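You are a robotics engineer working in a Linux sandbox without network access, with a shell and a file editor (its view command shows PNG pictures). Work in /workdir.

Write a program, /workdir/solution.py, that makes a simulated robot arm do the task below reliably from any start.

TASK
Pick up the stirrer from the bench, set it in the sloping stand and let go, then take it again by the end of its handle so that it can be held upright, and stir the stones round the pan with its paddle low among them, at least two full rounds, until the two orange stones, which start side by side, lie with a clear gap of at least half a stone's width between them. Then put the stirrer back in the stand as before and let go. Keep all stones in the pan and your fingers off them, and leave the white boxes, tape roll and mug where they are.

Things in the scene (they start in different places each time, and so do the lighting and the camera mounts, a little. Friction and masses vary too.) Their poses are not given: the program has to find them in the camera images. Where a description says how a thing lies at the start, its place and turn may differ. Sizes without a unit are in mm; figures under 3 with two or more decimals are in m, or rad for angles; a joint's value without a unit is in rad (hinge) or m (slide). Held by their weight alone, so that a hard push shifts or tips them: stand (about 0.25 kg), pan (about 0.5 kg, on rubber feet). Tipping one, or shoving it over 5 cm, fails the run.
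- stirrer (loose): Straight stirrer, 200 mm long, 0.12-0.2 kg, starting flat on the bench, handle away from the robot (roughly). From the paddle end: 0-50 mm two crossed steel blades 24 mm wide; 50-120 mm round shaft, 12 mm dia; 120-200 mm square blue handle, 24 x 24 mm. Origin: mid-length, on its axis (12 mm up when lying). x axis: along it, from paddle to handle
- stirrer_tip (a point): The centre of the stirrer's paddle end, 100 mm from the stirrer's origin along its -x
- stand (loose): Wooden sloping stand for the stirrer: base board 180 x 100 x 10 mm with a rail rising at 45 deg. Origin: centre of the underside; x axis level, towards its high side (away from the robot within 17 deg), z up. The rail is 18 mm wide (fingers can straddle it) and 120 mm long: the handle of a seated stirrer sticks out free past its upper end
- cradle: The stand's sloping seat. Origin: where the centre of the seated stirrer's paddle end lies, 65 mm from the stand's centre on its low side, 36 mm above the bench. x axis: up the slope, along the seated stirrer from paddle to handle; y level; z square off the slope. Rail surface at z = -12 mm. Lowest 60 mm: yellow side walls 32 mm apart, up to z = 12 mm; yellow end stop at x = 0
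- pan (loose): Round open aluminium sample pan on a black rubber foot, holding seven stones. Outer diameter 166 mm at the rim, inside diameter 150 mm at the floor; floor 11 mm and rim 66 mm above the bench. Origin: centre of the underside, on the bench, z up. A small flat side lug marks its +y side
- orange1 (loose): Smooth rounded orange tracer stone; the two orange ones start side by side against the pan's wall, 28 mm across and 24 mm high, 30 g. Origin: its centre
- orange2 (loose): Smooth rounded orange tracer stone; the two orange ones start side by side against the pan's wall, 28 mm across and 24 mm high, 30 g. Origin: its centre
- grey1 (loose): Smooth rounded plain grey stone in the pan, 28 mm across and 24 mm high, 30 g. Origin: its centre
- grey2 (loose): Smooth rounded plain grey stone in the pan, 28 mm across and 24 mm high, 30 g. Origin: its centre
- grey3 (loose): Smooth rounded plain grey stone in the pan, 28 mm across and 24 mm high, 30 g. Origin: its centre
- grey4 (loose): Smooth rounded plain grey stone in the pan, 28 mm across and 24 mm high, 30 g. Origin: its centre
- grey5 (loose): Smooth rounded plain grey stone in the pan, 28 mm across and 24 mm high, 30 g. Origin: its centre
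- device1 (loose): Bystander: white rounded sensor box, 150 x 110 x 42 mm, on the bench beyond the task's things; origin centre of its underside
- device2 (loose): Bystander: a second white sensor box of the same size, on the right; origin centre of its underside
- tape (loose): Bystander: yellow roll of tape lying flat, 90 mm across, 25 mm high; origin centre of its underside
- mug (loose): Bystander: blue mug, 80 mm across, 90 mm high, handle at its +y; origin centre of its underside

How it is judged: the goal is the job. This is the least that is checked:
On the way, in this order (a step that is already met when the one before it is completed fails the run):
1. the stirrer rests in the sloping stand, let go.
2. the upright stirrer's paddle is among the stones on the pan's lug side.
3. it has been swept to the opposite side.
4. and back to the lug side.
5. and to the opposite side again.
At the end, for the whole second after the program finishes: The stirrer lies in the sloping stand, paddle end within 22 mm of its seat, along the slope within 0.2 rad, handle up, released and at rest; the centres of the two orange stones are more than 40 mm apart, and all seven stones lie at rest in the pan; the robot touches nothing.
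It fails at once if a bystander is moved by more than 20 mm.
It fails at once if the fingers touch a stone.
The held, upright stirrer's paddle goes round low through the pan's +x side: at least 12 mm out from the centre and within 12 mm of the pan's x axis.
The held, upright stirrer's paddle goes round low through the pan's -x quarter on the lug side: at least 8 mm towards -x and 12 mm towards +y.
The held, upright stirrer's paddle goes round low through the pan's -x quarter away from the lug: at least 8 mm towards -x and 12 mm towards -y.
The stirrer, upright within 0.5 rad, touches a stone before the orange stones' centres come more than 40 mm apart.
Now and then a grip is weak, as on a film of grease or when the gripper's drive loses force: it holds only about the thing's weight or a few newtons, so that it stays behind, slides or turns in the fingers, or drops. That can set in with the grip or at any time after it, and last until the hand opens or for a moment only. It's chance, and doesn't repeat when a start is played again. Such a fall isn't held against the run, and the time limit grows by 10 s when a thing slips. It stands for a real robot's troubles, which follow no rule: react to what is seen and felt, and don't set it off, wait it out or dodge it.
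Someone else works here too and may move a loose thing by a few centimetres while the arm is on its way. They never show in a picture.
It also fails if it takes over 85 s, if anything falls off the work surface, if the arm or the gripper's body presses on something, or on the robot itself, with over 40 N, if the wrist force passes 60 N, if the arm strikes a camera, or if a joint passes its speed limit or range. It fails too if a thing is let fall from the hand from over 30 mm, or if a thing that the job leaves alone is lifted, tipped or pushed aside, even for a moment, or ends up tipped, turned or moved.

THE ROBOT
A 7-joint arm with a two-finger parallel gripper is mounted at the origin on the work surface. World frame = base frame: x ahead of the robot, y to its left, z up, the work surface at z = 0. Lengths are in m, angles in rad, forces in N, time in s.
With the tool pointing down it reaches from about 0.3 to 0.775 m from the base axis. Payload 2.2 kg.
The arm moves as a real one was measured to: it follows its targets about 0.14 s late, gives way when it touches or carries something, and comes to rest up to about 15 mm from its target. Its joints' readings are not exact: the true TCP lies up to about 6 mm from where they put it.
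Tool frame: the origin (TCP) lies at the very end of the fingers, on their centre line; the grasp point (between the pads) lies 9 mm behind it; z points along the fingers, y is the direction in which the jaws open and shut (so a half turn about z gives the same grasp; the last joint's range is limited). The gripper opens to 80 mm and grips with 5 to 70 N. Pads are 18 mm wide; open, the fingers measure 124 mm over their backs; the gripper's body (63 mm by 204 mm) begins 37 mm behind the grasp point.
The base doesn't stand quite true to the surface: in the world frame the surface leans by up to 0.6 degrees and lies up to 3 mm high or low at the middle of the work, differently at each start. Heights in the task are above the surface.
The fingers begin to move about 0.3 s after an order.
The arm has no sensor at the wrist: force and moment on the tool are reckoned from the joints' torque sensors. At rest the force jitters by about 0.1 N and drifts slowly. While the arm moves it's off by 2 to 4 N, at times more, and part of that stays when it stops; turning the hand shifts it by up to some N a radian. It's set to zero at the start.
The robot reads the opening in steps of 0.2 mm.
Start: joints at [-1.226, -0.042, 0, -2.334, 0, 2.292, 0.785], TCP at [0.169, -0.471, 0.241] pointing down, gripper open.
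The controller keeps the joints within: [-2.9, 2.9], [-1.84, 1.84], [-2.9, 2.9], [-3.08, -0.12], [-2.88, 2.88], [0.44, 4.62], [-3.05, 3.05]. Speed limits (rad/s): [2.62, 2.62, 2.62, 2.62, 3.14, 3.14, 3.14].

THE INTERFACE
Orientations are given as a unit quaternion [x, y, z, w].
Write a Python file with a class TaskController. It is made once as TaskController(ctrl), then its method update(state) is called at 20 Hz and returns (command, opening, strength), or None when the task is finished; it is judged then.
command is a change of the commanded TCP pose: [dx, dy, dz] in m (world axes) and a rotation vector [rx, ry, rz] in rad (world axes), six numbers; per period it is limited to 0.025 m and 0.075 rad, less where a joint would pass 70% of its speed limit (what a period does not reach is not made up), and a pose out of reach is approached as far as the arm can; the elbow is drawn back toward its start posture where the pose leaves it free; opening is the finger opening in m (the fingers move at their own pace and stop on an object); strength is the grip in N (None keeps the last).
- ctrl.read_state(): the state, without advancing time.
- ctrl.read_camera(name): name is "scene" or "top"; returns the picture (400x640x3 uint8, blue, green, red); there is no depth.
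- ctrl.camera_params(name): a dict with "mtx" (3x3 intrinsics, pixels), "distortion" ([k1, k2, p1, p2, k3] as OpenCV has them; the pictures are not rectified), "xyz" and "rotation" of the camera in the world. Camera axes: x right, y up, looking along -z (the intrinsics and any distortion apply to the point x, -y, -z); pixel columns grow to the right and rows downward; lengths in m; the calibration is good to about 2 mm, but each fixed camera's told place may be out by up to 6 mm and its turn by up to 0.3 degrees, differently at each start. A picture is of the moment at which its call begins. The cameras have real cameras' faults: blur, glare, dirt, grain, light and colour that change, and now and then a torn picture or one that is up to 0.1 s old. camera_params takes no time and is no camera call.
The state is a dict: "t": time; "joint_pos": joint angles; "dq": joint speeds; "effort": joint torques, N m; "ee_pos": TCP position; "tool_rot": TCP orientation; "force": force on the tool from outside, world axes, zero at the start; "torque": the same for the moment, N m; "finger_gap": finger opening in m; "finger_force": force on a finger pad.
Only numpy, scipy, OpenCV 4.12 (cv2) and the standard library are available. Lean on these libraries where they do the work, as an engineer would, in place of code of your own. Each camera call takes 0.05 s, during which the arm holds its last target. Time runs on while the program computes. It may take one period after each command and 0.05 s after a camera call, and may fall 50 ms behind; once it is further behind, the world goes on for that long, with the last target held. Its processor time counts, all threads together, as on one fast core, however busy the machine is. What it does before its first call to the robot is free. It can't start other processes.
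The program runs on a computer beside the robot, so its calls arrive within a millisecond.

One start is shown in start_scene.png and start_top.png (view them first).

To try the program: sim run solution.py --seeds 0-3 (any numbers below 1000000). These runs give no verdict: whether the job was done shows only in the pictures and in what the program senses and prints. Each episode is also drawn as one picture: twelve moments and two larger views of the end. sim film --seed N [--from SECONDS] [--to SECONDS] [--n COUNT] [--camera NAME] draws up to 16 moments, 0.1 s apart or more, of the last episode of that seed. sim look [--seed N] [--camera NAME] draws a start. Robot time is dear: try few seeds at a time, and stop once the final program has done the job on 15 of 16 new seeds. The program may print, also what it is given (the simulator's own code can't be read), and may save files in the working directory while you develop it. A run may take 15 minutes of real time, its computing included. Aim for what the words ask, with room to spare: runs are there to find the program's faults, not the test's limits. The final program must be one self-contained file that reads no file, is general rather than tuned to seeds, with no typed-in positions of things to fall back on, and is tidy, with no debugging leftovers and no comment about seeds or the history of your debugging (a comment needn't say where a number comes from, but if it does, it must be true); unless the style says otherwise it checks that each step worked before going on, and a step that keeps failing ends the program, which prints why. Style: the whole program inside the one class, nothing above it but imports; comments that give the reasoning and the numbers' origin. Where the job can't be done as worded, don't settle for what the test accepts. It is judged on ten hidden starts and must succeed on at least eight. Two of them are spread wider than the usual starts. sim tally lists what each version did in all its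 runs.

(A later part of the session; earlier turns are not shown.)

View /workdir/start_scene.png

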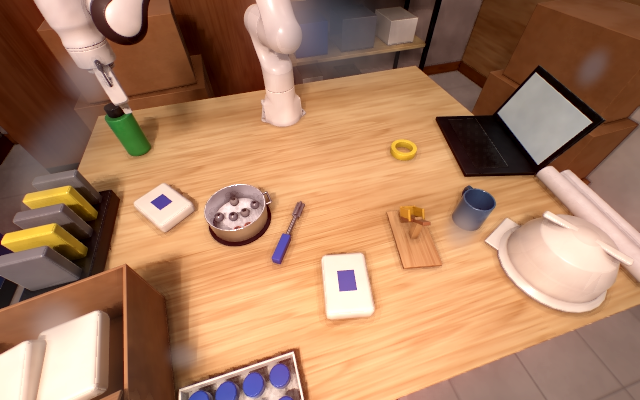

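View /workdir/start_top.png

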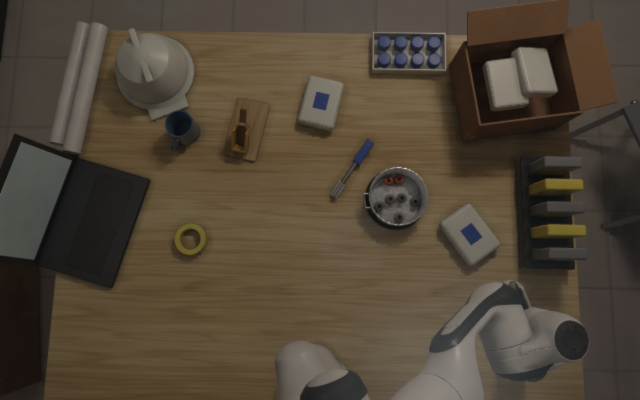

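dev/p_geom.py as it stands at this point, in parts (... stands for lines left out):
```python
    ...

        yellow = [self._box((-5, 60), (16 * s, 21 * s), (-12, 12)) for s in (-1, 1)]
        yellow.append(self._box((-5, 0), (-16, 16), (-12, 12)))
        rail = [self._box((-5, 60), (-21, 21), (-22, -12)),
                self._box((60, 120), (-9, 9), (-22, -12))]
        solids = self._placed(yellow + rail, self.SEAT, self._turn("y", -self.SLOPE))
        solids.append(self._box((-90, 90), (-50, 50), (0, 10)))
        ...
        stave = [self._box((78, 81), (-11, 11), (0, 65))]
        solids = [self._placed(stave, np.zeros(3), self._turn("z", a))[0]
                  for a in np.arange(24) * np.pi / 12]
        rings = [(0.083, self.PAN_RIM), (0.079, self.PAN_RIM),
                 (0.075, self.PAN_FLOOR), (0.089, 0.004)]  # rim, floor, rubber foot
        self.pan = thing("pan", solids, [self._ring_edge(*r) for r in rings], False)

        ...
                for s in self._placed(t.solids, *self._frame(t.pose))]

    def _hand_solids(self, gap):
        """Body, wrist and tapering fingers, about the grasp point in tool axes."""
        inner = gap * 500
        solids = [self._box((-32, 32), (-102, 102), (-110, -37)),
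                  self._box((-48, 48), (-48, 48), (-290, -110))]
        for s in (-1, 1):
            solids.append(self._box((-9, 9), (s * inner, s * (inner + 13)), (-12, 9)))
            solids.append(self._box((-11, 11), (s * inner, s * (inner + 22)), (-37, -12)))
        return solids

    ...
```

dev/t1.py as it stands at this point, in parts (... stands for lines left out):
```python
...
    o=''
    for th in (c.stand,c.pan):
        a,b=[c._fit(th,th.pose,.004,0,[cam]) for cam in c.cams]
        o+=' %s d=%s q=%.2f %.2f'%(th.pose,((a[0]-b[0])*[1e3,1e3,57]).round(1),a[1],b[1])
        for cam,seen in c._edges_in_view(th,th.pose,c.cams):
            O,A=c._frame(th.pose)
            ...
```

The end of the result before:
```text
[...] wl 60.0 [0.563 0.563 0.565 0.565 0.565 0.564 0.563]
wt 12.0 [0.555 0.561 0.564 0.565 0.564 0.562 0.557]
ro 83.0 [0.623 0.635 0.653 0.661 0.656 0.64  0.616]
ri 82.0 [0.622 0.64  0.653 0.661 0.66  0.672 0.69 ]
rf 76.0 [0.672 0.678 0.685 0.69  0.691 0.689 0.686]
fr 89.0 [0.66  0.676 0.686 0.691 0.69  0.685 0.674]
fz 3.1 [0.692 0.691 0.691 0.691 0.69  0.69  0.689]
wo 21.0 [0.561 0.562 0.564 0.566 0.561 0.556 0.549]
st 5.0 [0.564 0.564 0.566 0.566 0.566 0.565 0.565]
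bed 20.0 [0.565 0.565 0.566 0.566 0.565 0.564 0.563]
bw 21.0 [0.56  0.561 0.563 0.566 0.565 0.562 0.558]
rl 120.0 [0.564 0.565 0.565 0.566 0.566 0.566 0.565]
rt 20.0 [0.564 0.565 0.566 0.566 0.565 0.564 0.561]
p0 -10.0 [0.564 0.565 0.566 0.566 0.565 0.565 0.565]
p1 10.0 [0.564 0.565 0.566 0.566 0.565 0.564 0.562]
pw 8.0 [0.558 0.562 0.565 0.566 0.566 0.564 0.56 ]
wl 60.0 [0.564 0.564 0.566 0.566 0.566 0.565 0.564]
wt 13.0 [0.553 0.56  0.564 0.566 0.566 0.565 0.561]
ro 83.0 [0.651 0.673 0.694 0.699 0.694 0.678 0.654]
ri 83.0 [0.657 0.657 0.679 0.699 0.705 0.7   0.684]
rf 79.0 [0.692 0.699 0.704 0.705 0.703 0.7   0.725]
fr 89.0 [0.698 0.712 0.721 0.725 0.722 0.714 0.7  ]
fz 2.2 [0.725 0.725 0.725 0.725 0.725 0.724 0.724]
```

```bash
cd /workdir/dev; cat > p_head.py <<'E'
from collections import deque
from itertools import product
from types import SimpleNamespace

import cv2
import numpy as np
from scipy.interpolate import make_interp_spline
from scipy.ndimage import uniform_filter1d
from scipy.optimize import differential_evolution, least_squares
from scipy.spatial.transform import Rotation


class TaskController:
    """Set the stirrer in its stand, take it by the end, stir, and put it back.

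    Things are found by matching their edges in both cameras. The job is a
    generator that yields one command per period. A step that finds it has not
    worked raises Setback, and the job goes on from wherever the stirrer then is.

    A hand pose is (x, y, z, yaw, roll, pitch) of the grasp point. The hand's z axis
    points back along the wrist, so with all angles zero the fingers point down.
    A stirrer pose is (tip, axes), with x from paddle to handle.
    """

    class Setback(Exception):
        """A step did not work, but may be tried again."""

    # From the task description (m, rad, s, N).
    PERIOD = 0.05
    TIME_LIMIT = 85
    SEAT = np.array([-0.065, 0, 0.036])  # the seated tip, in the stand's frame
    SLOPE = np.pi / 4
    PAN_FLOOR, PAN_RIM = 0.011, 0.066
    HANDLE_MIDDLE = 0.160  # from the tip
    PAD_DEPTH = 0.009  # from the TCP back to the grasp point
    FIRM, LOOSE = 70, 5  # the gripper's strongest and weakest grips
    JOINT_RANGE = np.array([[-2.9, 2.9], [-1.84, 1.84], [-2.9, 2.9], [-3.08, -0.12],
                            [-2.88, 2.88], [0.44, 4.62], [-3.05, 3.05]])
    JOINT_SPEED = np.array([2.62] * 4 + [3.14] * 3)

    # A Franka arm's (a, d, sin alpha) and flange-to-TCP length; with them the
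    # joint readings reproduce the reported TCP.
    LINKS = ((0, 0.333, 0), (0, 0, -1), (0, 0.316, 1), (0.0825, 0, 1),
             (-0.0825, 0.384, -1), (0, 0, 1), (0.088, 0.107, 1))
    TOOL_LENGTH = 0.1122

    WORK_AREA = ((0.2, 0.88), (-0.58, 0.58))  # the x and y range that is searched
    # Blue, green, red -> brightness, blueness, redness. Brightness counts less,
    # as shadows and wood grain are mostly that.
    OPPONENT = np.array([[0.1, 0.2, 0.2], [0.6, -0.3, -0.3], [0, -1, 1]])
    EDGE_STEP = 0.006  # about two pixels
    CLEAR_STEP = 0.08  # the colour step that counts as half an edge
    FOUND = 0.3  # the least match that is believed

    SAFE_HEIGHT = 0.145  # 30 mm over the tallest thing, the top of the stand's rail
    # Stones at the wall have their centres 61 mm out. On this radius the paddle
    # drives them nearly head-on instead of wedging them, and clears the wall by 12 mm.
    STIR_RADIUS = 0.051
    INNER_RADIUS = 0.027  # here it passes inside those stones
    STIR_HEIGHT = 0.005  # of the tip over the floor, under the stones' widest part
    STIR_SPEED = 0.10
    ROUNDS = 3  # so that each side is passed at least twice, wherever they begin
    APART = 0.052  # centres: 28 mm of stone, the 14 mm gap, and 10 mm to spare

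    def __init__(self, ctrl):
        cv2.setNumThreads(1)
        self._build_things()
        self.ctrl = ctrl
        self.cams = self.top, self.scene = [self._camera(name) for name in ("top", "scene")]
        self.state = None
        self.offset = np.zeros(3)  # where the cameras see the hand, less where the arm reports it
        self.stirrer = None  # its pose when last seen lying or resting
        self.hold = None  # how it sits between the fingers
        self.opening, self.strength = 0.08, self.FIRM
        self.targets = deque(maxlen=5)  # the latest hand poses asked for, in the arm's frame
        self.stirred = False
        self.job = self._job()

    def update(self, state):
        self.state = state
        try:
            return next(self.job, None)
        except (RuntimeError, self.Setback) as reason:
            print(f"Stopped: {reason}.")
            return None

E
cat > p_stirvis.py <<'E'
    # ------------------------------------------------------------------ seeing the stirrer

    def _outline(self, cam, tips, axes):
        """Points and directions along the stirrer's silhouette for many poses,
        and which of them belong to the handle."""
        view = np.einsum("ki,kij->kj", cam.eye - tips, axes) - [self.HANDLE_MIDDLE, 0, 0]
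        x, y, z = np.eye(3)
        side = self._unit(np.cross(x, view))
        corner = 0.012 * np.sign(side)
        blade = corner * (np.abs(side) > np.sqrt(0.5))
        parts = []  # (points, direction, a vector out of the silhouette, is handle)
        for s in (-1, 1):
            for edge, first, last, handle in ((corner, 0.124, 0.2, True),
                                              (0.006 * side, 0.06, 0.11, False),
                                              (blade, 0.005, 0.05, False)):
                stations = np.arange(first, last, 0.008)[:, None] * x
                parts.append((s * edge[:, None] + stations, x, s * side, handle))
            for face, run in ((y, z), (z, y)):
                out = -s * np.sign(view @ face * view[:, 0])[:, None] * face
                stations = (self.HANDLE_MIDDLE + 0.04 * s) * x + np.c_[[-0.008, 0, 0.008]] * run
                parts.append((0.012 * out[:, None] + stations, run, out + s * x, True))
        points, along, handles = [], [], []
        for at, run, out, handle in parts:
            sense = np.sign(np.einsum("ki,ki->k", np.cross(run, view), out))
            points.append(at)
            along.append(np.broadcast_to(sense[:, None, None] * run, at.shape))
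            handles += [handle] * at.shape[1]
        to_world = axes.transpose(0, 2, 1)
        return (np.hstack(points) @ to_world + tips[:, None], np.hstack(along) @ to_world,
                np.array(handles))

    def _fit_stirrer(self, poses, guess, spread, coarse=False, population=40, pull=0.0):
        """Fit the parameters of poses(). Returns them, the match (0..1) and the
        number of outline points in view. pull draws them towards the guess."""
        solids = self._arm_solids() + self._bench_solids()
        guess = np.array(guess, float)
        # A coarse search spans too many poses to say what is hidden.
        seen = [coarse or self._visible(cam, self._outline(cam, *poses(guess[None]))[0][0], solids)
                for cam in self.cams]

        def evidence(rows):
            total, count, pose = 0, 0, poses(rows)
            for cam, visible in zip(self.cams, seen):
                points, along, handle = self._outline(cam, *pose)
                step, length = self._contrast(cam, points, along, coarse)
                # The handle is bluer than any background; steel may look like anything.
                bluer = -step[..., 1] / (np.abs(step[..., 1]) + 2 * self.CLEAR_STEP)
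                weight = length * visible * np.where(handle, 1, 0.5)
                total += (weight * np.where(handle, bluer, self._edge_strength(step))).sum(1)
                count += weight.sum(1)
            return total, count

        def score(rows):
            total, count = evidence(rows)
            stray = (rows - guess) / np.maximum(spread, 1e-9)
            return total - 0.2 * count - pull * (stray ** 2).sum(1)  # chance matches about 0.2

        best = self._search(score, guess, spread, population, 6 + 3 * np.count_nonzero(spread))[0]
        total, count = evidence(best[None])
        return best, total[0] / max(count[0], 1), count[0]

    def _free_poses(self, rows):
        """Rows are the handle's middle, heading, slope and roll."""
        axes = self._turn("ZYX", rows[:, 3:] * [1, -1, 1])
        return rows[:, :3] - self.HANDLE_MIDDLE * axes[:, :, 0], axes

    def _free_row(self, tip, axes):
        angles = Rotation.from_matrix(axes).as_euler("ZYX") * [1, -1, 1]
        return np.r_[tip + self.HANDLE_MIDDLE * axes[:, 0], angles]

    def _fit_free(self, guess, spread, population):
        """A coarse and then a fine fit of the stirrer outside the hand."""
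        row = self._fit_stirrer(self._free_poses, guess, spread, True, population)[0]
        fine = np.array([0.005, 0.005, 0.005, 0.08, 0.08, 0.3]) * (np.array(spread) > 0)
        row, match, count = self._fit_stirrer(self._free_poses, row, fine)
        tips, axes = self._free_poses(row[None])
        return SimpleNamespace(pose=(tips[0], axes[0]), match=match, count=count,
                               score=(match - 0.2) * count)

    def _find_stirrer(self, anyhow):
        """Search the bench for the stirrer lying flat, or lying anyhow."""
        spots = [self._blobs(np.maximum(cam.colour[..., 1] - 0.25, 0), 5) for cam in self.cams]
        grid = self._grid(*self.WORK_AREA, 0.012, 0.006)
        layers = [grid + [0, 0, z] for z in np.arange(0, 0.17 if anyhow else 0.01, 0.01)]
        top, scene = (np.array([self._sample(cam, spot, layer) for layer in layers]).clip(0)
                      for cam, spot in zip(self.cams, spots))
        layers = np.array(layers)
        for thing in self.things[2:]:  # the labels and the mug are blue too
            pixel = self._project(self.top, np.r_[thing.pose[:2], 0.05])
            top[np.linalg.norm(self._project(self.top, layers) - pixel, axis=3) < 17] = 0
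        fits = [self._fit_free([*at, 0, 0, 0], (0.02, 0.02, 0, np.pi, 0, 0), 400)
                for at, _ in self._peaks(top[0], grid, 2, 0.07)]
        best = max(fits, key=lambda fit: fit.score)
        if anyhow:
            for at, _ in self._peaks(np.vstack(top * scene), np.vstack(layers), 2, 0.03):
                fit = self._fit_free([*at, 0, 0.5, 0], (0.014, 0.014, 0.014, np.pi, 1.05, 0.6), 1500)
                if fit.score > 1.08 * best.score:  # more freedom always fits a little better
                    best = fit
        if best.match < self.FOUND or best.count < 20:
            raise self.Setback("the stirrer is not to be seen")
        self.stirrer = best.pose

    def _stirrer_now(self):
        if self.hold is None:
            return self.stirrer
        point, hand = self._hand()
        axes = hand @ self._turn("y", -self.hold.angle)
        return point - axes @ self.hold.point, axes

    def _see_hold(self, doubt=0.006):
        """Look at the held stirrer and update how it sits in the fingers. Returns
        how far from self.offset the hand is seen, and whether the stirrer slipped."""
        self._look()
        point, hand = self._hand()
        hold = self.hold

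        def grips(rows):
            # A hand that is off now was as far off when it closed on the stirrer.
            return hold.point + (rows[:, :3] @ hold.axes + rows[:, 3:6]) * [1, 0, 1]

        def poses(rows):
            axes = hand @ self._turn("y", -hold.angle - rows[:, 6:])
            return point + rows[:, :3] - np.einsum("kij,kj->ki", axes, grips(rows)), axes

        near = [doubt] * 3 + [0.004, 0, 0.003, 0.05]
        row, match, count = self._fit_stirrer(poses, np.zeros(7), near, pull=1.0)
        slipped = False
        if match < max(0.85 * hold.match, 0.45):
            # It may have slid outwards, or swung about the pads as far as hanging down.
            swing = np.arccos(self._stirrer_now()[1][2, 0]) / 2
            far = self._fit_stirrer(poses, [0, 0, 0, 0.01, 0, 0, swing],
                                    [0, 0, 0, 0.035, 0, 0.01, swing + 0.5], True, 600)[0]
            far, far_match, far_count = self._fit_stirrer(poses, far, near, pull=1.0)
            if (far_match - 0.2) * far_count > 1.1 * (match - 0.2) * count + 1:
                row, match, count = far, far_match, far_count
                slipped = abs(row[6]) > 0.08 or abs(row[3]) > 0.007
        if count < 12:  # hidden by the hand
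            return np.zeros(3), False
        if match < self.FOUND:
            raise self.Setback("the stirrer is not seen in the hand")
        hold.point, hold.angle, hold.match = grips(row[None])[0], hold.angle + row[6], match
        return row[:3], slipped

    def _is_seated(self):
        """Well within the 22 mm and 0.2 rad that are allowed."""
        (tip, axes), (seat, cradle) = self.stirrer, self._cradle()
        return np.linalg.norm(tip - seat) < 0.015 and axes[:, 0] @ cradle[:, 0] > np.cos(0.15)

    def _see_stones(self):
        """Orange and grey stones' places from the pan's centre. The orange ones
        are None unless both are clearly seen."""
        grid = self._grid((-0.08, 0.081), (-0.08, 0.081), self.PAN_FLOOR + 0.016, 0.002)
        points = grid + np.r_[self.pan.pose[:2], 0]
        light, _, red = cv2.split(self._sample(self.top, self.top.colour, points))
        inside = np.linalg.norm(grid[..., :2], axis=2) < 0.065
        inside[inside] = self._visible(self.top, points[inside], self._arm_solids())
        if inside.sum() < 1000:  # a third of the floor
            return None, None
        red = cv2.GaussianBlur(red - np.median(red[inside]), (0, 0), 3.5) * inside
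        (first, most), (second, less) = self._peaks(red, grid[..., :2], 2, 0.025)
        dark = self._blobs(-light, 3) * inside * (red < 0.3 * most)
        grey = np.array([at for at, _ in self._peaks(dark, grid[..., :2], 5, 0.025)])
        return np.array([first, second]) if less > max(0.55 * most, 0.08) else None, grey

E
cat > p_move.py <<'E'
    # ------------------------------------------------------------------ the arm

    def _kinematics(self, joints):
        """Grasp point, hand axes, Jacobian and the joints' places."""
        frame, frames = np.eye(4), []
        for (a, d, s), ct, st in zip(self.LINKS, np.cos(joints), np.sin(joints)):
            c = 1 - abs(s)
            frame = frame @ np.array([[ct, -st, 0, a], [st * c, ct * c, -s, -d * s],
                                      [st * s, ct * s, c, d * c], [0, 0, 0, 1]])
            frames.append(frame[:3])
        spins, places = np.array(frames)[:, :, 2], np.array(frames)[:, :, 3]
        point = places[6] + (self.TOOL_LENGTH - self.PAD_DEPTH) * spins[6]
        r = np.sqrt(0.5)  # the gripper sits at 45 degrees on the flange
        hand = frame[:3, :3] @ [[r, -r, 0], [-r, -r, 0], [0, 0, -1]]
        return point, hand, np.c_[np.cross(spins, point - places), spins].T, places

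    def _solve(self, pose, joints, rounds):
        """Damped inverse kinematics: joints, the error left and the Jacobian."""
        axes = self._turn("ZXY", pose[3:])
        for _ in range(rounds):
            point, hand, jacobian, _ = self._kinematics(joints)
            error = np.r_[pose[:3] - point, cv2.Rodrigues(axes @ hand.T)[0].ravel()]
            if np.abs(error).max() < 0.001:
                break
            change = self._joint_change(jacobian, error)
            joints = joints + change / max(1, np.abs(change).max() / 0.4)
        return joints, np.abs(error).max(), jacobian

    @staticmethod
    def _joint_change(jacobian, change):
        return jacobian.T @ np.linalg.solve(jacobian @ jacobian.T + 1e-4 * np.eye(6), change)

    def _ease(self, pose):
        """How far a pose is from a singularity (about 0.2 at best); 0 if out of reach."""
        bearing = np.arctan2(pose[1], pose[0])
        start = np.array([bearing, 0.2, 0, -2.1, 0, 2.3, np.pi / 4 + bearing - pose[3]])
        joints, error, jacobian = self._solve(pose, start, 12)
        room = np.minimum(joints - self.JOINT_RANGE[:, 0], self.JOINT_RANGE[:, 1] - joints).min()
        if error > 0.003 or room < 0.1 or joints[3] > -0.85:  # the elbow is straight at -0.47
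            return 0.0
        return np.linalg.svd(jacobian, compute_uv=False)[-1]

    def _hand(self):
        """The grasp point and the hand's axes, as the cameras would see them."""
        axes = Rotation.from_quat(self.state["tool_rot"]).as_matrix() * [1, -1, -1]
        return self.state["ee_pos"] + self.PAD_DEPTH * axes[:, 2] + self.offset, axes

    @staticmethod
    def _pose(point, axes):
        """A hand pose, with its yaw taken within the last joint's range."""
        yaw, roll, pitch = Rotation.from_matrix(axes).as_euler("ZXY")
        middle = np.arctan2(point[1], point[0]) + np.pi / 4
        return np.r_[point, middle + (yaw - middle + np.pi) % (2 * np.pi) - np.pi, roll, pitch]

    def _carrying(self, tip, axes, hold=None):
        """The hand pose that puts the held stirrer in the given pose."""
        hold = hold or self.hold
        return self._pose(tip + axes @ hold.point, axes @ self._turn("y", hold.angle))

    @staticmethod
    def _shifted(pose, x=0.0, y=0.0, z=0.0):
        return pose + [x, y, z, 0, 0, 0]

    def _target(self):
        return self._shifted(self.targets[-1], *self.offset)

    def _between(self, start, end):
        """The shift and the rotation vector from one hand pose to another."""
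        turns = Rotation.from_euler("ZXY", [start[3:], end[3:]])
        return np.r_[end[:3] - start[:3], (turns[1] * turns[0].inv()).as_rotvec()]

    def _lag_error(self):
        """How far the hand is from where it should be, allowing for the arm's lag."""
        due = self._shifted(np.mean(list(self.targets)[:4], 0), *self.offset)
        return self._between(self._pose(*self._hand()), due)

    def _step(self, pose, gain=0.2):
        """One period. Friction keeps the arm several mm off its target, so a
        share (gain) of the error is added to each command."""
        before, pose = self.targets[-1], self._shifted(pose, *-self.offset)
        command = self._between(before, pose)
        # The faster the arm goes, the more of the error is only misjudged lag.
        pace = np.linalg.norm(command * [1, 1, 1, 0.3, 0.3, 0.3]) / self.PERIOD
        limit = np.repeat([0.01, 0.03], 3)
        command += gain / (1 + (pace / 0.12) ** 2) * np.clip(self._lag_error(), -limit, limit)
        command[:3] -= np.cross(command[3:], self.PAD_DEPTH * self._hand()[1][:, 2])
        self.targets.append(pose)
        force = np.linalg.norm(self.state["force"])
        yield command, self.opening, self.strength
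        if np.linalg.norm(self.state["force"]) > max(22, force + 2):  # 40 N is the limit
            raise self.Setback("the hand ran into something")
        if self.hold and self.state["finger_gap"] < 0.008:  # thinner than any part of it
            self.hold = self.stirrer = None
            raise self.Setback("the stirrer slipped out of the fingers")

    def _wait(self, seconds, gain=0.0):
        for _ in range(round(seconds / self.PERIOD)):
            yield from self._step(self._target(), gain)

    def _settle(self, tolerance=0.001, seconds=1.0):
        calm = 0
        for n in range(round(seconds / self.PERIOD)):
            yield from self._step(self._target())
            error = np.linalg.norm(self._lag_error() * [1, 1, 1, 0.1, 0.1, 0.1])
            calm = calm + 1 if error < tolerance else 0
            if calm >= 2 and n >= 4:
                return

    def _move(self, *poses, speed=0.33, ease=5, until=None, gain=0.2):
        """Go through the poses, rounding the corners over 2 * ease periods.
        Returns True if until() ended the move early."""
        knots = np.array([self._target(), *poses])
        legs = np.diff(knots, axis=0)
        times = np.maximum(np.linalg.norm(legs[:, :3], axis=1) / speed,
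                           np.linalg.norm(legs[:, 3:], axis=1) / 0.9)  # rad/s
        times = np.r_[0, np.cumsum(times + 1e-6)] / self.PERIOD
        ticks = np.arange(1 - ease, times[-1] + ease).clip(0, times[-1])
        path = make_interp_spline(times, knots, 1)(ticks)
        for _ in range(2):
            path = uniform_filter1d(path, ease, axis=0, mode="nearest")
        at, end = 0.0, len(path) - 1
        path = make_interp_spline(np.arange(len(path)), path, 1)
        while at < end:
            # What would take a joint past 70% of its speed is lost, so keep to 45%.
            jacobian = self._solve(self.targets[-1], self.state["joint_pos"], 3)[2]
            change = self._joint_change(jacobian, self._between(path(at), path(min(at + 1, end))))
            load = np.abs(change / self.JOINT_SPEED).max() / self.PERIOD
            at = min(at + 1 / max(1, load / 0.45), end)
            yield from self._step(path(at), gain)
            if until and until():
                return True
        return False

    def _feel_down(self, depth, speed=0.025, force=3.5):
        """Go down until something pushes back. Returns the hand's height there, or None."""
        pushes = [self.state["force"][2]]

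        def touched():
            # The reading wanders as the arm moves, so compare it with a moment ago.
            pushes.append(self.state["force"][2])
            return pushes[-1] - np.median(pushes[-16:-1]) > force

        goal = self._shifted(self._target(), z=-depth)
        if not (yield from self._move(goal, speed=speed, ease=1, until=touched)):
            return None
        height = self._hand()[0][2]
        yield from self._step(self._shifted(self._target(), z=height - self._target()[2]), 0)
        return height

    def _raised(self, pose):
        """The pose, lifted until the hand and the stirrer clear everything."""
        lowest = pose[2] - self.PAD_DEPTH
        if self.hold:
            axes = self._turn("ZXY", pose[3:] - [0, 0, self.hold.angle])
            lowest = min(lowest, pose[2] - axes[2] @ self.hold.point)
        return self._shifted(pose, z=max(0, self.SAFE_HEIGHT - lowest))

    def _travel(self, pose):
        yield from self._move(self._raised(self._target()), self._raised(pose), pose)

    def _fingers(self, opening):
        """Order an opening and wait until the fingers have started and stopped."""
        self.opening = opening
        yield from self._wait(0.4)
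        for _ in range(12):
            gap = self.state["finger_gap"]
            yield from self._wait(0.1)
            if abs(self.state["finger_gap"] - gap) < 0.0005:
                return

E
cat > p_job.py <<'E'
    # ------------------------------------------------------------------ the job

    def _job(self):
        self._survey()
        self._find_stirrer(anyhow=False)
        setbacks = []
        recover = False
        while True:
            try:
                if recover:
                    yield from self._recover()
                    recover = False
                if not self.hold:
                    seated = self._is_seated()
                    if seated and self.stirred:
                        return
                    yield from self._pick(by_end=seated)
                    if seated:
                        yield from self._stir()
                yield from self._seat()
            except self.Setback as reason:
                setbacks.append(str(reason))
                if setbacks.count(str(reason)) > 3 or len(setbacks) > 8:
                    raise RuntimeError(f"too many setbacks, the last being that {reason}")
                print(f"{self.state['t']:.1f} s: {reason}; trying again.")
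                recover = True

    def _recover(self):
        """Get clear and, unless the stirrer is still held, find it again."""
        yield from self._move(self._pose(*self._hand()), ease=1, gain=0)  # stop pressing
        if self.hold:
            self.strength = self.FIRM
            yield from self._move(self._raised(self._target()), speed=0.2)
            yield from self._settle(0.003)
            self._see_hold()
            return
        if self.opening < 0.04:
            yield from self._fingers(0.046)
        self.stirrer = None
        # Over the near edge of the work area the arm hides little from either camera.
        yield from self._travel(np.array([0.3, 0, 0.3, 0, 0, 0]))
        yield from self._wait(0.2)
        self._look()
        for thing in self.things:
            self._has_moved(thing)
        self._find_stirrer(anyhow=True)

    def _plan_grasp(self, by_end):
        """The best grasp that is clear of other things and within reach, here and
        in the stand. The hand's body is wide and comes lower than the pan's rim,
        so it may have to shift along the handle, roll away or twist."""
        tip, axes = self.stirrer
        axes = max((axes @ self._turn("x", n * np.pi / 2) for n in range(4)), key=lambda a: a[2, 2])
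        lug = self._ring_edge(0.1, 0.058)[:, 0] + np.r_[self.pan.pose[:2], 0]  # wherever it is
        points = np.vstack([lug] + [t.edges[:, 0] @ a.T + o for t in self.things
                                    for o, a in [self._frame(t.pose)]])
        points = points[np.linalg.norm(points - tip - self.HANDLE_MIDDLE * axes[:, 0], axis=1) < 0.18]
        corners = np.array(list(product((-0.032, 0.032), np.linspace(-0.102, 0.102, 7), [0.037])))
        solids = self._bench_solids() + [self._box((0, 1000), (-1000, 1000), (-100, 0))]

        # (value, cost). The angle is the stirrer's slope when the hand points down:
        # the first choices split the hand's tilt evenly between here and the next place.
        if by_end:
            places = [(0.182, 0)]
            angles = [(a, abs(a - 1.15)) for a in np.arange(0.55, 1.16, 0.1)]
        else:
            places = [(0.136, 0), (0.152, 0.3), (0.168, 0.6), (0.184, 1)]  # near its middle is steadiest
            slope = np.arcsin(axes[2, 0])
            angles = [(slope + tilt, 1.5 * abs(slope + tilt - 0.25))
                      for tilt in (-0.7, -0.45, -0.2, 0, 0.25, 0.5)]
        rolls = [(0, 0), (-0.14, 0.5), (0.14, 0.5), (-0.28, 1), (0.28, 1)]
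        twists = [(0, 0), (-0.35, 2), (0.35, 2)]
        openings = [(0.06, 0), (0.046, 0.6)]
        choices = sorted(product(places, angles, rolls, twists, openings),
                         key=lambda choice: sum(cost for _, cost in choice))
        hands = {opening: self._hand_solids(opening) for opening, _ in openings}
        best, reach = None, {}
        for choice in choices:
            (place, angle, roll, twist, opening), costs = zip(*choice)
            if best and sum(costs) >= best.cost:
                break
            point = tip + place * axes[:, 0]
            closed = axes @ self._turn("ZX", [twist, roll])  # closing turns the stirrer to this
            hand = closed @ self._turn("y", angle)
            room = min(self._distance((points - point) @ hand, hands[opening]).min(initial=1),
                       self._distance(point + corners @ hand.T, solids).min())
            if twist:
                paddle = point - np.c_[[place, place - 0.05]] * closed[:, 0]
                room = min(room, self._distance(paddle, solids[:-1]).min() - 0.012)
            cost = sum(costs) + 300 * max(0, 0.016 - room)  # cameras and arm may be this far off
            if room < 0 or (best and cost >= best.cost):
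                continue
            hold = SimpleNamespace(point=np.array([place, 0, 0]), angle=angle, axes=closed, match=0)
            pose = self._pose(point, hand)
            if (place, angle, twist) not in reach:
                seated = self._carrying(*self._cradle(), hold)
                reach[place, angle, twist] = all(self._ease(self._shifted(p, z=0.05)) > 0
                                                 for p in (pose, seated))
            if reach[place, angle, twist]:
                best = SimpleNamespace(pose=pose, hold=hold, opening=opening, cost=cost, room=room)
        if not best:
            raise self.Setback("the stirrer lies where the hand can't get at it")
        return best

    def _scene_changed(self):
        """A last look before a grasp, as somebody may have moved something."""
        self._look()
        row = self._free_row(*self.stirrer)
        moved = [self._has_moved(thing) for thing in self.things
                 if np.linalg.norm(thing.pose[:2] - row[:2]) < 0.28]
        _, match, count = self._fit_stirrer(self._free_poses, row, (0.001, 0.001, 0, 0, 0, 0))
        fit = self._fit_free(row, (0.05, 0.05, 0, 0.4, 0, 0), 600)
        if max(match, fit.match) < self.FOUND and count > 12:
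            raise self.Setback("the stirrer is no longer where it was")
        shift = (self._free_row(*fit.pose) - row)[:2], 0.05 * (fit.pose[1] - self.stirrer[1])[:, 0]
        if np.linalg.norm(np.concatenate(shift)) > 0.004 and fit.score > 1.1 * (match - 0.2) * count + 0.5:
            self.stirrer = fit.pose
            return True
        return any(moved)

    def _pick(self, by_end):
        """Take the stirrer: by the end of its handle, or wherever suits the stand."""
        for _ in range(3):
            grasp = self._plan_grasp(by_end)
            self.opening, self.strength = grasp.opening, self.FIRM
            near = self._shifted(grasp.pose, *0.035 * self._turn("ZXY", grasp.pose[3:])[:, 2])
            if np.linalg.norm(self._between(self._target(), near)[:2]) < 0.13:
                break  # it has just been seen from here
            # Stop a little short, so that the scene camera still sees under the hand.
            yield from self._travel(self._raised(self._shifted(near, x=-0.04, z=0.04)))
            yield from self._wait(0.1)
            if not self._scene_changed():
                break
        above = self._raised(self._shifted(near, z=0.01))
        pushed = self.state["force"][2] + 8
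        if (yield from self._move(above, near, speed=0.16, until=lambda: self.state["force"][2] > pushed)):
            raise self.Setback("the hand met something on its way down")
        yield from self._settle(0.0015)
        hold = grasp.hold
        if grasp.pose[2] < 0.016:
            # On the bench: feel for it, as its height is only known to several mm.
            lean = np.abs(self._turn("ZXY", grasp.pose[3:])[2])
            on_bench = lean @ [0.009, grasp.opening / 2 + 0.008, self.PAD_DEPTH]
            pose = self._shifted(grasp.pose, z=max(0, on_bench + 0.002 - grasp.pose[2]))
            yield from self._move(self._shifted(pose, z=0.021), speed=0.06, ease=3)
            height = yield from self._feel_down(0.04)
            if height is None or height > on_bench + 0.011:
                raise self.Setback("the fingers did not come down on the bench beside the handle")
            self.offset[2] += on_bench - height
            yield from self._move(pose, speed=0.03, ease=1)
        else:
            if (yield from self._move(grasp.pose, speed=0.05, ease=3,
                                      until=lambda: self.state["force"][2] > pushed)):
                raise self.Setback("the fingers met something beside the handle")
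            yield from self._settle(0.0015, 0.5)
        yield from self._fingers(0)
        if not 0.02 < self.state["finger_gap"] < 0.029:
            raise self.Setback("the fingers did not close on the 24 mm handle")
        hold.point = hold.point + (self._hand()[0] - grasp.pose[:3]) @ hold.axes * [1, 0, 1]
        self.hold = hold
        yield from self._move(self._shifted(self._target(), z=0.05), speed=0.12, ease=3)

    def _seat(self):
        """Lay the held stirrer in the stand, let go and check that it rests there."""
        def over_seat(slope, height):
            # Aim 4 mm up the rail, so as not to land on the end stop.
            seat, cradle = self._cradle()
            return self._carrying(seat + 0.004 * cradle[:, 0] + [0, 0, height],
                                  cradle @ self._turn("y", self.SLOPE - slope))

        # The side walls leave 4 mm either way: less than cameras and arm may be off.
        # So the stirrer and the stand are seen together, just clear of the walls.
        hover = 0.05
        yield from self._travel(over_seat(self.SLOPE, hover))
        for _ in range(4):
            yield from self._settle(0.002, 0.6)
            drift, slipped = self._see_hold(0.008)
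            self.offset += drift
            moved = self._has_moved(self.stand)
            if slipped:
                raise self.Setback("the stirrer has turned in the fingers")
            if moved:
                yield from self._travel(over_seat(self.SLOPE, hover))
            else:
                yield from self._move(over_seat(self.SLOPE, hover - 0.006), speed=0.05, ease=3)
                if np.linalg.norm(drift) < 0.004:
                    break
        yield from self._settle()
        height = yield from self._feel_down(hover + 0.012, speed=0.03, force=3)
        if height is None or height > over_seat(self.SLOPE, 0.012)[2]:
            raise self.Setback("the paddle did not come down in the cradle")
        yield from self._wait(0.1)
        yield from self._let_go()

    def _let_go(self):
        """Open, draw back until the scene camera has a clear view, and look."""
        row = self._free_row(*self._stirrer_now())
        self.hold = self.stirrer = None
        yield from self._fingers(0.06)
        back = self._shifted(self._target(), *0.045 * self._hand()[1][:, 2])
        seat, cradle = self._cradle()
        clear = np.r_[seat + cradle @ [0.18, 0, 0.085], back[3], 0, min(back[5], 0)]
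        yield from self._move(back, clear, speed=0.2)
        yield from self._wait(0.1)
        self._look()
        fit = self._fit_free(row, (0.01, 0.01, 0.006, 0.12, 0.08, 0.2), 60)
        if fit.match < self.FOUND:
            raise self.Setback("the stirrer did not stay in the stand")
        self.stirrer = fit.pose
        self._has_moved(self.stand)
        if not self._is_seated():
            raise self.Setback("the stirrer does not lie properly in the stand")

    def _stir(self):
        """Stir round the pan until the orange stones lie apart, and lift out."""
        drift = np.zeros(3)

        def upright(radius, angle, height):
            tip = np.r_[self.pan.pose[:2] + radius * np.array([np.cos(angle), np.sin(angle)]), height]
            return self._carrying(tip - drift, self._turn("ZY", [yaw, -np.pi / 2]))

        bearing = np.arctan2(self.pan.pose[1], self.pan.pose[0])
        merits = {}
        for yaw in bearing + np.array([0, -0.5, 0.5, -1, 1]):
            merits[yaw] = min(self._ease(upright(0, 0, self.PAN_FLOOR)), 0.14) - 0.02 * abs(yaw - self._target()[3])
        yaw = max(merits, key=merits.get)

        self._has_moved(self.pan)
        orange, grey = self._see_stones()
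        if orange is None:
            raise self.Setback("the orange stones are not to be seen")
        spots = self._grid((-0.04, 0.041), (-0.04, 0.041), 0, 0.004).reshape(-1, 3)[:, :2]
        spots = spots[np.linalg.norm(spots, axis=1) < 0.04]
        entry = max(spots, key=lambda at: np.linalg.norm(np.r_[orange, grey] - at, axis=1).min())
        radius, angle = np.linalg.norm(entry), np.arctan2(entry[1], entry[0])

        for _ in range(3):
            yield from self._travel(upright(radius, angle, self.PAN_RIM + 0.02))
            yield from self._settle(0.003, 0.5)
            drift, slipped = self._see_hold()
            if slipped:
                raise self.Setback("the stirrer has turned in the fingers")
            if not self._has_moved(self.pan):
                break
        yield from self._move(upright(radius, angle, self.PAN_FLOOR + 0.034), speed=0.12, ease=3)
        height = yield from self._feel_down(0.05, speed=0.03)
        error = None if height is None else height - upright(radius, angle, self.PAN_FLOOR)[2]
        if error is None or error > 0.01:
            raise self.Setback("the paddle did not come down on the pan's floor")
        drift[2] -= error
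        low = self.PAN_FLOOR + self.STIR_HEIGHT
        yield from self._move(upright(radius, angle, low), speed=0.04, ease=1)

        middle = np.arctan2(*orange.mean(0)[::-1])
        middle = angle + 0.6 + (middle - angle - 0.6) % (2 * np.pi)
        turns = np.arange(angle, middle + 0.3 + 2 * np.pi * self.ROUNDS, 0.1)
        radii = np.interp(turns, [angle, angle + 0.4, middle - 0.1, middle + 0.3],
                          [radius, self.INNER_RADIUS, self.INNER_RADIUS, self.STIR_RADIUS])
        yield from self._move(*[upright(r, a, low) for r, a in zip(radii, turns)],
                              speed=self.STIR_SPEED, ease=3)
        yield from self._move(upright(0.04, turns[-1], low), upright(0.04, turns[-1], self.SAFE_HEIGHT), speed=0.2)
        yield from self._settle(0.003, 0.5)
        self._see_hold()
        self._see_stones()
        self.stirred = True
E
python3 - <<'E'
g=open('p_geom.py').read()
g=g.replace('(-22, -12)','(-20, -12)').replace("""(0.083, self.PAN_RIM), (0.079, self.PAN_RIM),
                 (0.075""","(0.083, self.PAN_RIM), (0.075")
g=g.replace('(-110, -37)','(37, 110)').replace('(-290, -110)','(110, 290)').replace('(-12, 9)','(-9, 12)').replace('(-37, -12)','(12, 37)').replace('in tool axes',"in the hand's axes")
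v=open('p_vis.py').read()
a=v.index('    def _survey');b=v.index('        self._align_cameras()')
v=v[:a]+'''    def _survey(self):
        """Find everything. Colour in the top picture suggests places; edges decide."""
        self._look(3)
        step = 0.004

        def plan_view(z):
            grid = self._grid(*self.WORK_AREA, z, step)
            return grid, *cv2.split(self._sample(self.top, self.top.colour, grid))

        def find(thing, hints, grid, tries, shift, turn, population):
            for other in self.things:
                if other.pose is not None:
                    hints[np.linalg.norm(grid[..., :2] - other.pose[:2], axis=2) < 0.1] = -1
            fits = [self._fit(thing, [x, y, 0], shift, turn, [self.top], population)
                    for (x, y, _), _ in self._peaks(hints, grid, tries, 0.05)]
            pose, match = max(fits, key=lambda fit: fit[1])
            if match > self.FOUND:
                thing.pose = pose
            elif thing is self.stand or thing is self.pan:
                raise RuntimeError(f"the {thing.name} is not to be seen")

        def disc(radius):
            return (np.hypot(*np.mgrid[-25:26, -25:26]) < radius / step).astype(np.uint8)

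        def band(values, inner, outer):
            kernel = disc(outer) - disc(inner)
            return cv2.filter2D(values, -1, kernel / kernel.sum())

        # The pan and the mug are discs that are bluer than the wood around them.
        for thing, z, radius in ((self.pan, self.PAN_RIM, 0.083), (self.mug, 0.09, 0.04)):
            grid, light, blue, _ = plan_view(z)
            blue = blue.clip(0, 0.25)
            hints = band(blue, radius - 0.016, radius) - band(blue, radius, radius + 0.016)
            find(thing, hints, grid, 3, 0.016, 0, 30)

        # A box has a blue label and no wood within 40 mm of it.
        grid, light, blue, _ = plan_view(0.042)
        hints = np.minimum(self._blobs(blue, 4), cv2.erode(cv2.blur(blue, (3, 3)), disc(0.04)))
        for box in self.boxes:
            find(box, hints, grid, 1, 0.016, np.pi / 2, 300)

        # The cradle, 40 mm short of the stand's centre, is yellow. In poor light it
        # still has strong edges across the bench's grain, and nothing blue near it.
        grid, light, blue, red = plan_view(0.06)
        yellow = self._blobs((-blue - 0.6 * red).clip(0), 3)
        edges = sum(np.abs(cv2.Sobel(plane, -1, 1, 0)) / 8 for plane in (4 * light, blue, red))
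        edges *= cv2.dilate(cv2.blur(blue, (3, 3)), disc(0.016)) < 0.15
        find(self.stand, yellow + cv2.GaussianBlur(edges, (0, 0), 4), grid + [0.04, 0, 0],
             4, 0.03, 0.5, 600)
        self.things = [thing for thing in self.things if thing.pose is not None]

'''+v[b:]
open('../solution.py','w').write(open('p_head.py').read()+open('p_job.py').read()+'\n'+open('p_move.py').read()+g+v+open('p_stirvis.py').read().rstrip()+'\n')
E
rm p_*.py v0.py
cat > t1.py <<'E'
from common import *
import time,sys; sys.path.insert(0,'..'); import solution as v0
ims=[];full=[]
for i in range(int(sys.argv[1]),int(sys.argv[2])):
    d=load(i);c=v0.TaskController(Fake(d));t=time.time();c._survey();t1=time.time();c._find_stirrer(False);t2=time.time()
    try: g=c._plan_grasp(False);gs='g %s %s op%.3f room %.3f cost %.1f'%(g.pose[3:],g.hold.point[0],g.opening,g.room,g.cost)
    except Exception as e: gs=repr(e)
    t3=time.time();o=''
    for th in (c.stand,c.pan):
        a,b=[c._fit(th,th.pose,.004,0,[cam]) for cam in c.cams]
        o+=' %s d=%s q=%.2f %.2f'%(th.pose.round(2),((a[0]-b[0])*[1e3,1e3,57]).round(1),a[1],b[1])
    row=c._free_row(*c.stirrer);f=c._fit_free(row,[.005]*3+[.1]*3,40)
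    print(i,'%.2f %.2f %.2f'%(t1-t,t2-t1,t3-t2),o,len(c.things),'m%.2f'%f.match,((c._free_row(*f.pose)-row)*[1e3,1e3,1e3,57,57,57]).round(0),gs)
    im=d['top'][0].copy()
    P=[c._outline(c.top,c.stirrer[0][None],c.stirrer[1][None])[0][0]]
    for th in c.things:
        O,A=c._frame(th.pose);P.append(O+th.edges[:,0]@A.T)
    for p in c._project(c.top,np.vstack(P)).round().astype(int): cv2.circle(im,tuple(map(int,p)),0,(0,255,0))
    for S,col in zip(c._see_stones(),((255,255,0),(0,0,255))):
      if S is not None:
        for s in S: cv2.circle(im,tuple(map(int,c._project(c.top,np.r_[s+c.pan.pose[:2],.027]).round())),1,col,-1)
    full.append(im[30:290,120:520])
cv2.imwrite('m1.png',tile(full,4))
E
export OMP_NUM_THREADS=1; python3 t1.py 0 24
```

View /workdir/dev/m1.png

```text
0 0.46 0.15 0.15  [0.46 0.23 0.26] d=[ 0.   0.1 -0.5] q=0.53 0.58 [ 0.54 -0.18  0.  ] d=[-0.   0.2  0. ] q=0.67 0.67 5 m0.61 [ 0. -0.  2. -0. -0. -1.] g [-0.34 -0.28  0.25] 0.184 op0.060 room 0.001 cost 6.6
1 0.46 0.16 0.00  [ 0.53 -0.35 -0.29] d=[ 0.3  0.1 -0.8] q=0.52 0.60 [0.58 0.25 0.  ] d=[1.2 0.1 0. ] q=0.60 0.64 5 m0.57 [ 1. -0.  3.  0. -0.  2.] g [0.317 0.    0.25 ] 0.136 op0.060 room 0.040 cost 0.0
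2 0.49 0.16 0.00  [0.59 0.3  0.05] d=[-0.4  0.2 -0.7] q=0.56 0.67 [ 0.56 -0.23  0.  ] d=[-0.1 -0.2  0. ] q=0.68 0.71 5 m0.56 [ 0.  0.  1.  0. -0.  8.] g [0.062 0.    0.25 ] 0.136 op0.060 room 0.040 cost 0.0
3 0.45 0.16 0.08  [ 0.54 -0.22 -0.24] d=[-0.2  0.  -0.4] q=0.53 0.60 [0.59 0.26 0.  ] d=[-0.  0.  0.] q=0.70 0.71 5 m0.63 [-0.  0.  1.  0.  0. -2.] g [-0.033  0.     0.5  ] 0.168 op0.060 room 0.017 cost 3.0
4 0.46 0.16 0.01  [ 0.54 -0.35 -0.24] d=[0.3 0.1 0. ] q=0.49 0.62 [0.64 0.15 0.  ] d=[ 0.6 -0.3  0. ] q=0.68 0.72 5 m0.62 [ 1.  0.  2. -0. -2.  2.] g [-0.047  0.28  -0.   ] 0.136 op0.060 room 0.017 cost 1.4
5 0.48 0.16 0.00  [ 0.53 -0.23 -0.16] d=[-0.1  0.2 -0.9] q=0.50 0.60 [0.6  0.23 0.  ] d=[ 0.5 -0.4  0. ] q=0.65 0.77 5 m0.62 [ 1. -0.  4. -0. -1.  5.] g [-0.168  0.     0.25 ] 0.136 op0.060 room 0.018 cost 0.0
6 0.50 0.16 0.24  [ 0.82 -0.46  0.4 ] d=[-2.8  3.9  2. ] q=0.45 0.40 [0.6  0.17 0.  ] d=[ 0.4 -1.1  0. ] q=0.68 0.67 5 m0.60 [-0. -0.  2. -0. -0. -1.] Setback("the stirrer lies where the hand can't get at it")
7 0.45 0.16 0.00  [ 0.63  0.19 -0.16] d=[ 0.1 -0.2  1.6] q=0.51 0.66 [ 0.59 -0.27  0.  ] d=[-0.1 -0.1  0. ] q=0.69 0.73 5 m0.66 [ 1. -0.  1.  0. -3.  3.] g [-0.323  0.     0.25 ] 0.136 op0.060 room 0.040 cost 0.0
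8 0.48 0.16 0.00  [0.53 0.32 0.17] d=[ 2.2 -0.4 -0.4] q=0.51 0.64 [ 0.55 -0.35  0.  ] d=[ 0.1 -0.2  0. ] q=0.62 0.70 5 m0.56 [ 0. -0.  3.  0.  0.  2.] g [-0.359  0.     0.25 ] 0.136 op0.060 room 0.040 cost 0.0
9 0.47 0.15 0.00  [ 0.48 -0.29  0.17] d=[ 0.2 -0.3  0.1] q=0.56 0.59 [0.54 0.17 0.  ] d=[-0.1  0.2  0. ] q=0.74 0.70 5 m0.65 [ 1. -0.  3. -0.  0. -6.] g [-0.434  0.     0.25 ] 0.136 op0.060 room 0.025 cost 0.0
10 0.47 0.15 0.00  [ 0.47  0.08 -0.21] d=[-1.6 -4.4  3.9] q=0.35 0.53 [0.45 0.16 0.  ] d=[-0.6  0.7  0. ] q=0.56 0.72 5 m0.60 [ 1. -0.  2. -0. -0. -3.] g [0.038 0.    0.25 ] 0.136 op0.060 room 0.032 cost 0.0
11 0.49 0.15 0.00  [ 0.58  0.26 -0.27] d=[ 0.1 -0.1  0.1] q=0.51 0.62 [ 0.55 -0.25  0.  ] d=[-0.3  0.1  0. ] q=0.65 0.70 5 m0.57 [-0.  0.  1.  0. -1.  1.] g [-0.285  0.     0.25 ] 0.136 op0.060 room 0.035 cost 0.0
12 0.45 0.16 0.00  [ 0.43 -0.31 -0.04] d=[ 0.2 -0.1 -0.2] q=0.54 0.57 [0.52 0.34 0.  ] d=[-0.5  0.1  0. ] q=0.67 0.65 5 m0.56 [-0. -0.  1. -0. -0.  6.] g [0.079 0.    0.25 ] 0.136 op0.060 room 0.025 cost 0.0
13 0.49 0.16 0.05  [ 0.54 -0.61 -0.25] d=[ 4.6 -3.  -5.4] q=0.42 0.42 [ 0.49 -0.24  0.  ] d=[2.3 1.4 0. ] q=0.66 0.56 5 m0.48 [-2.  0. 10. -0. -1. -7.] g [-0.427 -0.28   0.25 ] 0.152 op0.060 room 0.011 cost 2.9
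14 0.49 0.16 0.00  [0.49 0.32 0.21] d=[-0.4 -0.  -0.8] q=0.51 0.62 [ 0.49 -0.35  0.  ] d=[ 0.3 -0.   0. ] q=0.67 0.74 5 m0.64 [ 1. -0.  2. -0.  1.  1.] g [0.101 0.    0.25 ] 0.136 op0.060 room 0.040 cost 0.0
15 0.49 0.16 0.00  [ 0.56 -0.19 -0.25] d=[0.4 0.9 3. ] q=0.52 0.59 [0.45 0.25 0.  ] d=[ 0.1 -0.7  0. ] q=0.65 0.70 5 m0.66 [ 1. -0.  2.  0. -1.  7.] g [0.061 0.    0.25 ] 0.152 op0.060 room 0.028 cost 0.3
16 0.50 0.15 0.01  [ 0.59  0.22 -0.1 ] d=[-2.2  0.3 -0.4] q=0.49 0.58 [ 0.54 -0.29  0.  ] d=[-0.  -0.1  0. ] q=0.65 0.63 5 m0.63 [ 1. -0.  3.  0. -1.  0.] g [-0.298  0.14   0.   ] 0.136 op0.060 room 0.022 cost 0.9
17 0.44 0.15 0.00  [ 0.61 -0.25 -0.08] d=[ 0.2  0.  -0.2] q=0.51 0.58 [0.56 0.28 0.  ] d=[-0.  -0.3  0. ] q=0.68 0.70 5 m0.61 [ 0. -0.  2.  0. -0.  7.] g [-0.228  0.     0.25 ] 0.136 op0.060 room 0.015 cost 0.4
18 0.49 0.16 0.00  [ 0.43  0.27 -0.27] d=[ 0.1 -0.1  0.2] q=0.52 0.56 [ 0.59 -0.29  0.  ] d=[-0.  0.  0.] q=0.67 0.71 5 m0.60 [ 1. -0.  1.  0. -1.  8.] g [0.128 0.    0.25 ] 0.136 op0.060 room 0.040 cost 0.0
19 0.48 0.15 0.00  [ 0.59  0.3  -0.24] d=[ 0.1 -0.1  0.3] q=0.49 0.68 [ 0.6 -0.3  0. ] d=[0.2 0.  0. ] q=0.65 0.70 5 m0.63 [-0. -0.  1.  0. -0.  1.] g [0.511 0.    0.25 ] 0.136 op0.060 room 0.040 cost 0.0
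20 0.49 0.16 0.00  [0.47 0.2  0.01] d=[-0.   0.   0.1] q=0.50 0.73 [ 0.42 -0.23  0.  ] d=[ 0.6 -0.   0. ] q=0.67 0.76 5 m0.69 [ 0. -1.  3. -0.  0.  4.] g [0.016 0.    0.25 ] 0.136 op0.060 room 0.040 cost 0.0
21 0.49 0.15 0.00  [ 0.59 -0.28 -0.25] d=[-0.   0.   1.1] q=0.50 0.58 [0.54 0.3  0.  ] d=[ 0.8 -0.9  0. ] q=0.64 0.60 5 m0.59 [ 1. -0.  4.  0. -0. -0.] g [0.15 0.   0.25] 0.136 op0.060 room 0.025 cost 0.0
22 0.46 0.16 0.08  [0.5  0.32 0.09] d=[ 0.3 -0.1  0.2] q=0.53 0.65 [ 0.56 -0.23  0.  ] d=[ 0.2 -0.5  0. ] q=0.69 0.71 5 m0.63 [ 1. -0.  2. -0. -2.  0.] g [-0.093 -0.28   0.25 ] 0.136 op0.060 room 0.007 cost 3.7
23 0.45 0.16 0.17  [ 0.51 -0.16 -0.23] d=[0.1 0.4 1.1] q=0.51 0.60 [0.56 0.19 0.  ] d=[-0.  -0.2  0. ] q=0.69 0.68 5 m0.66 [ 0. -0.  3.  0. -0.  6.] g [-0.246  0.28   0.25 ] 0.184 op0.060 room 0.002 cost 6.1
```

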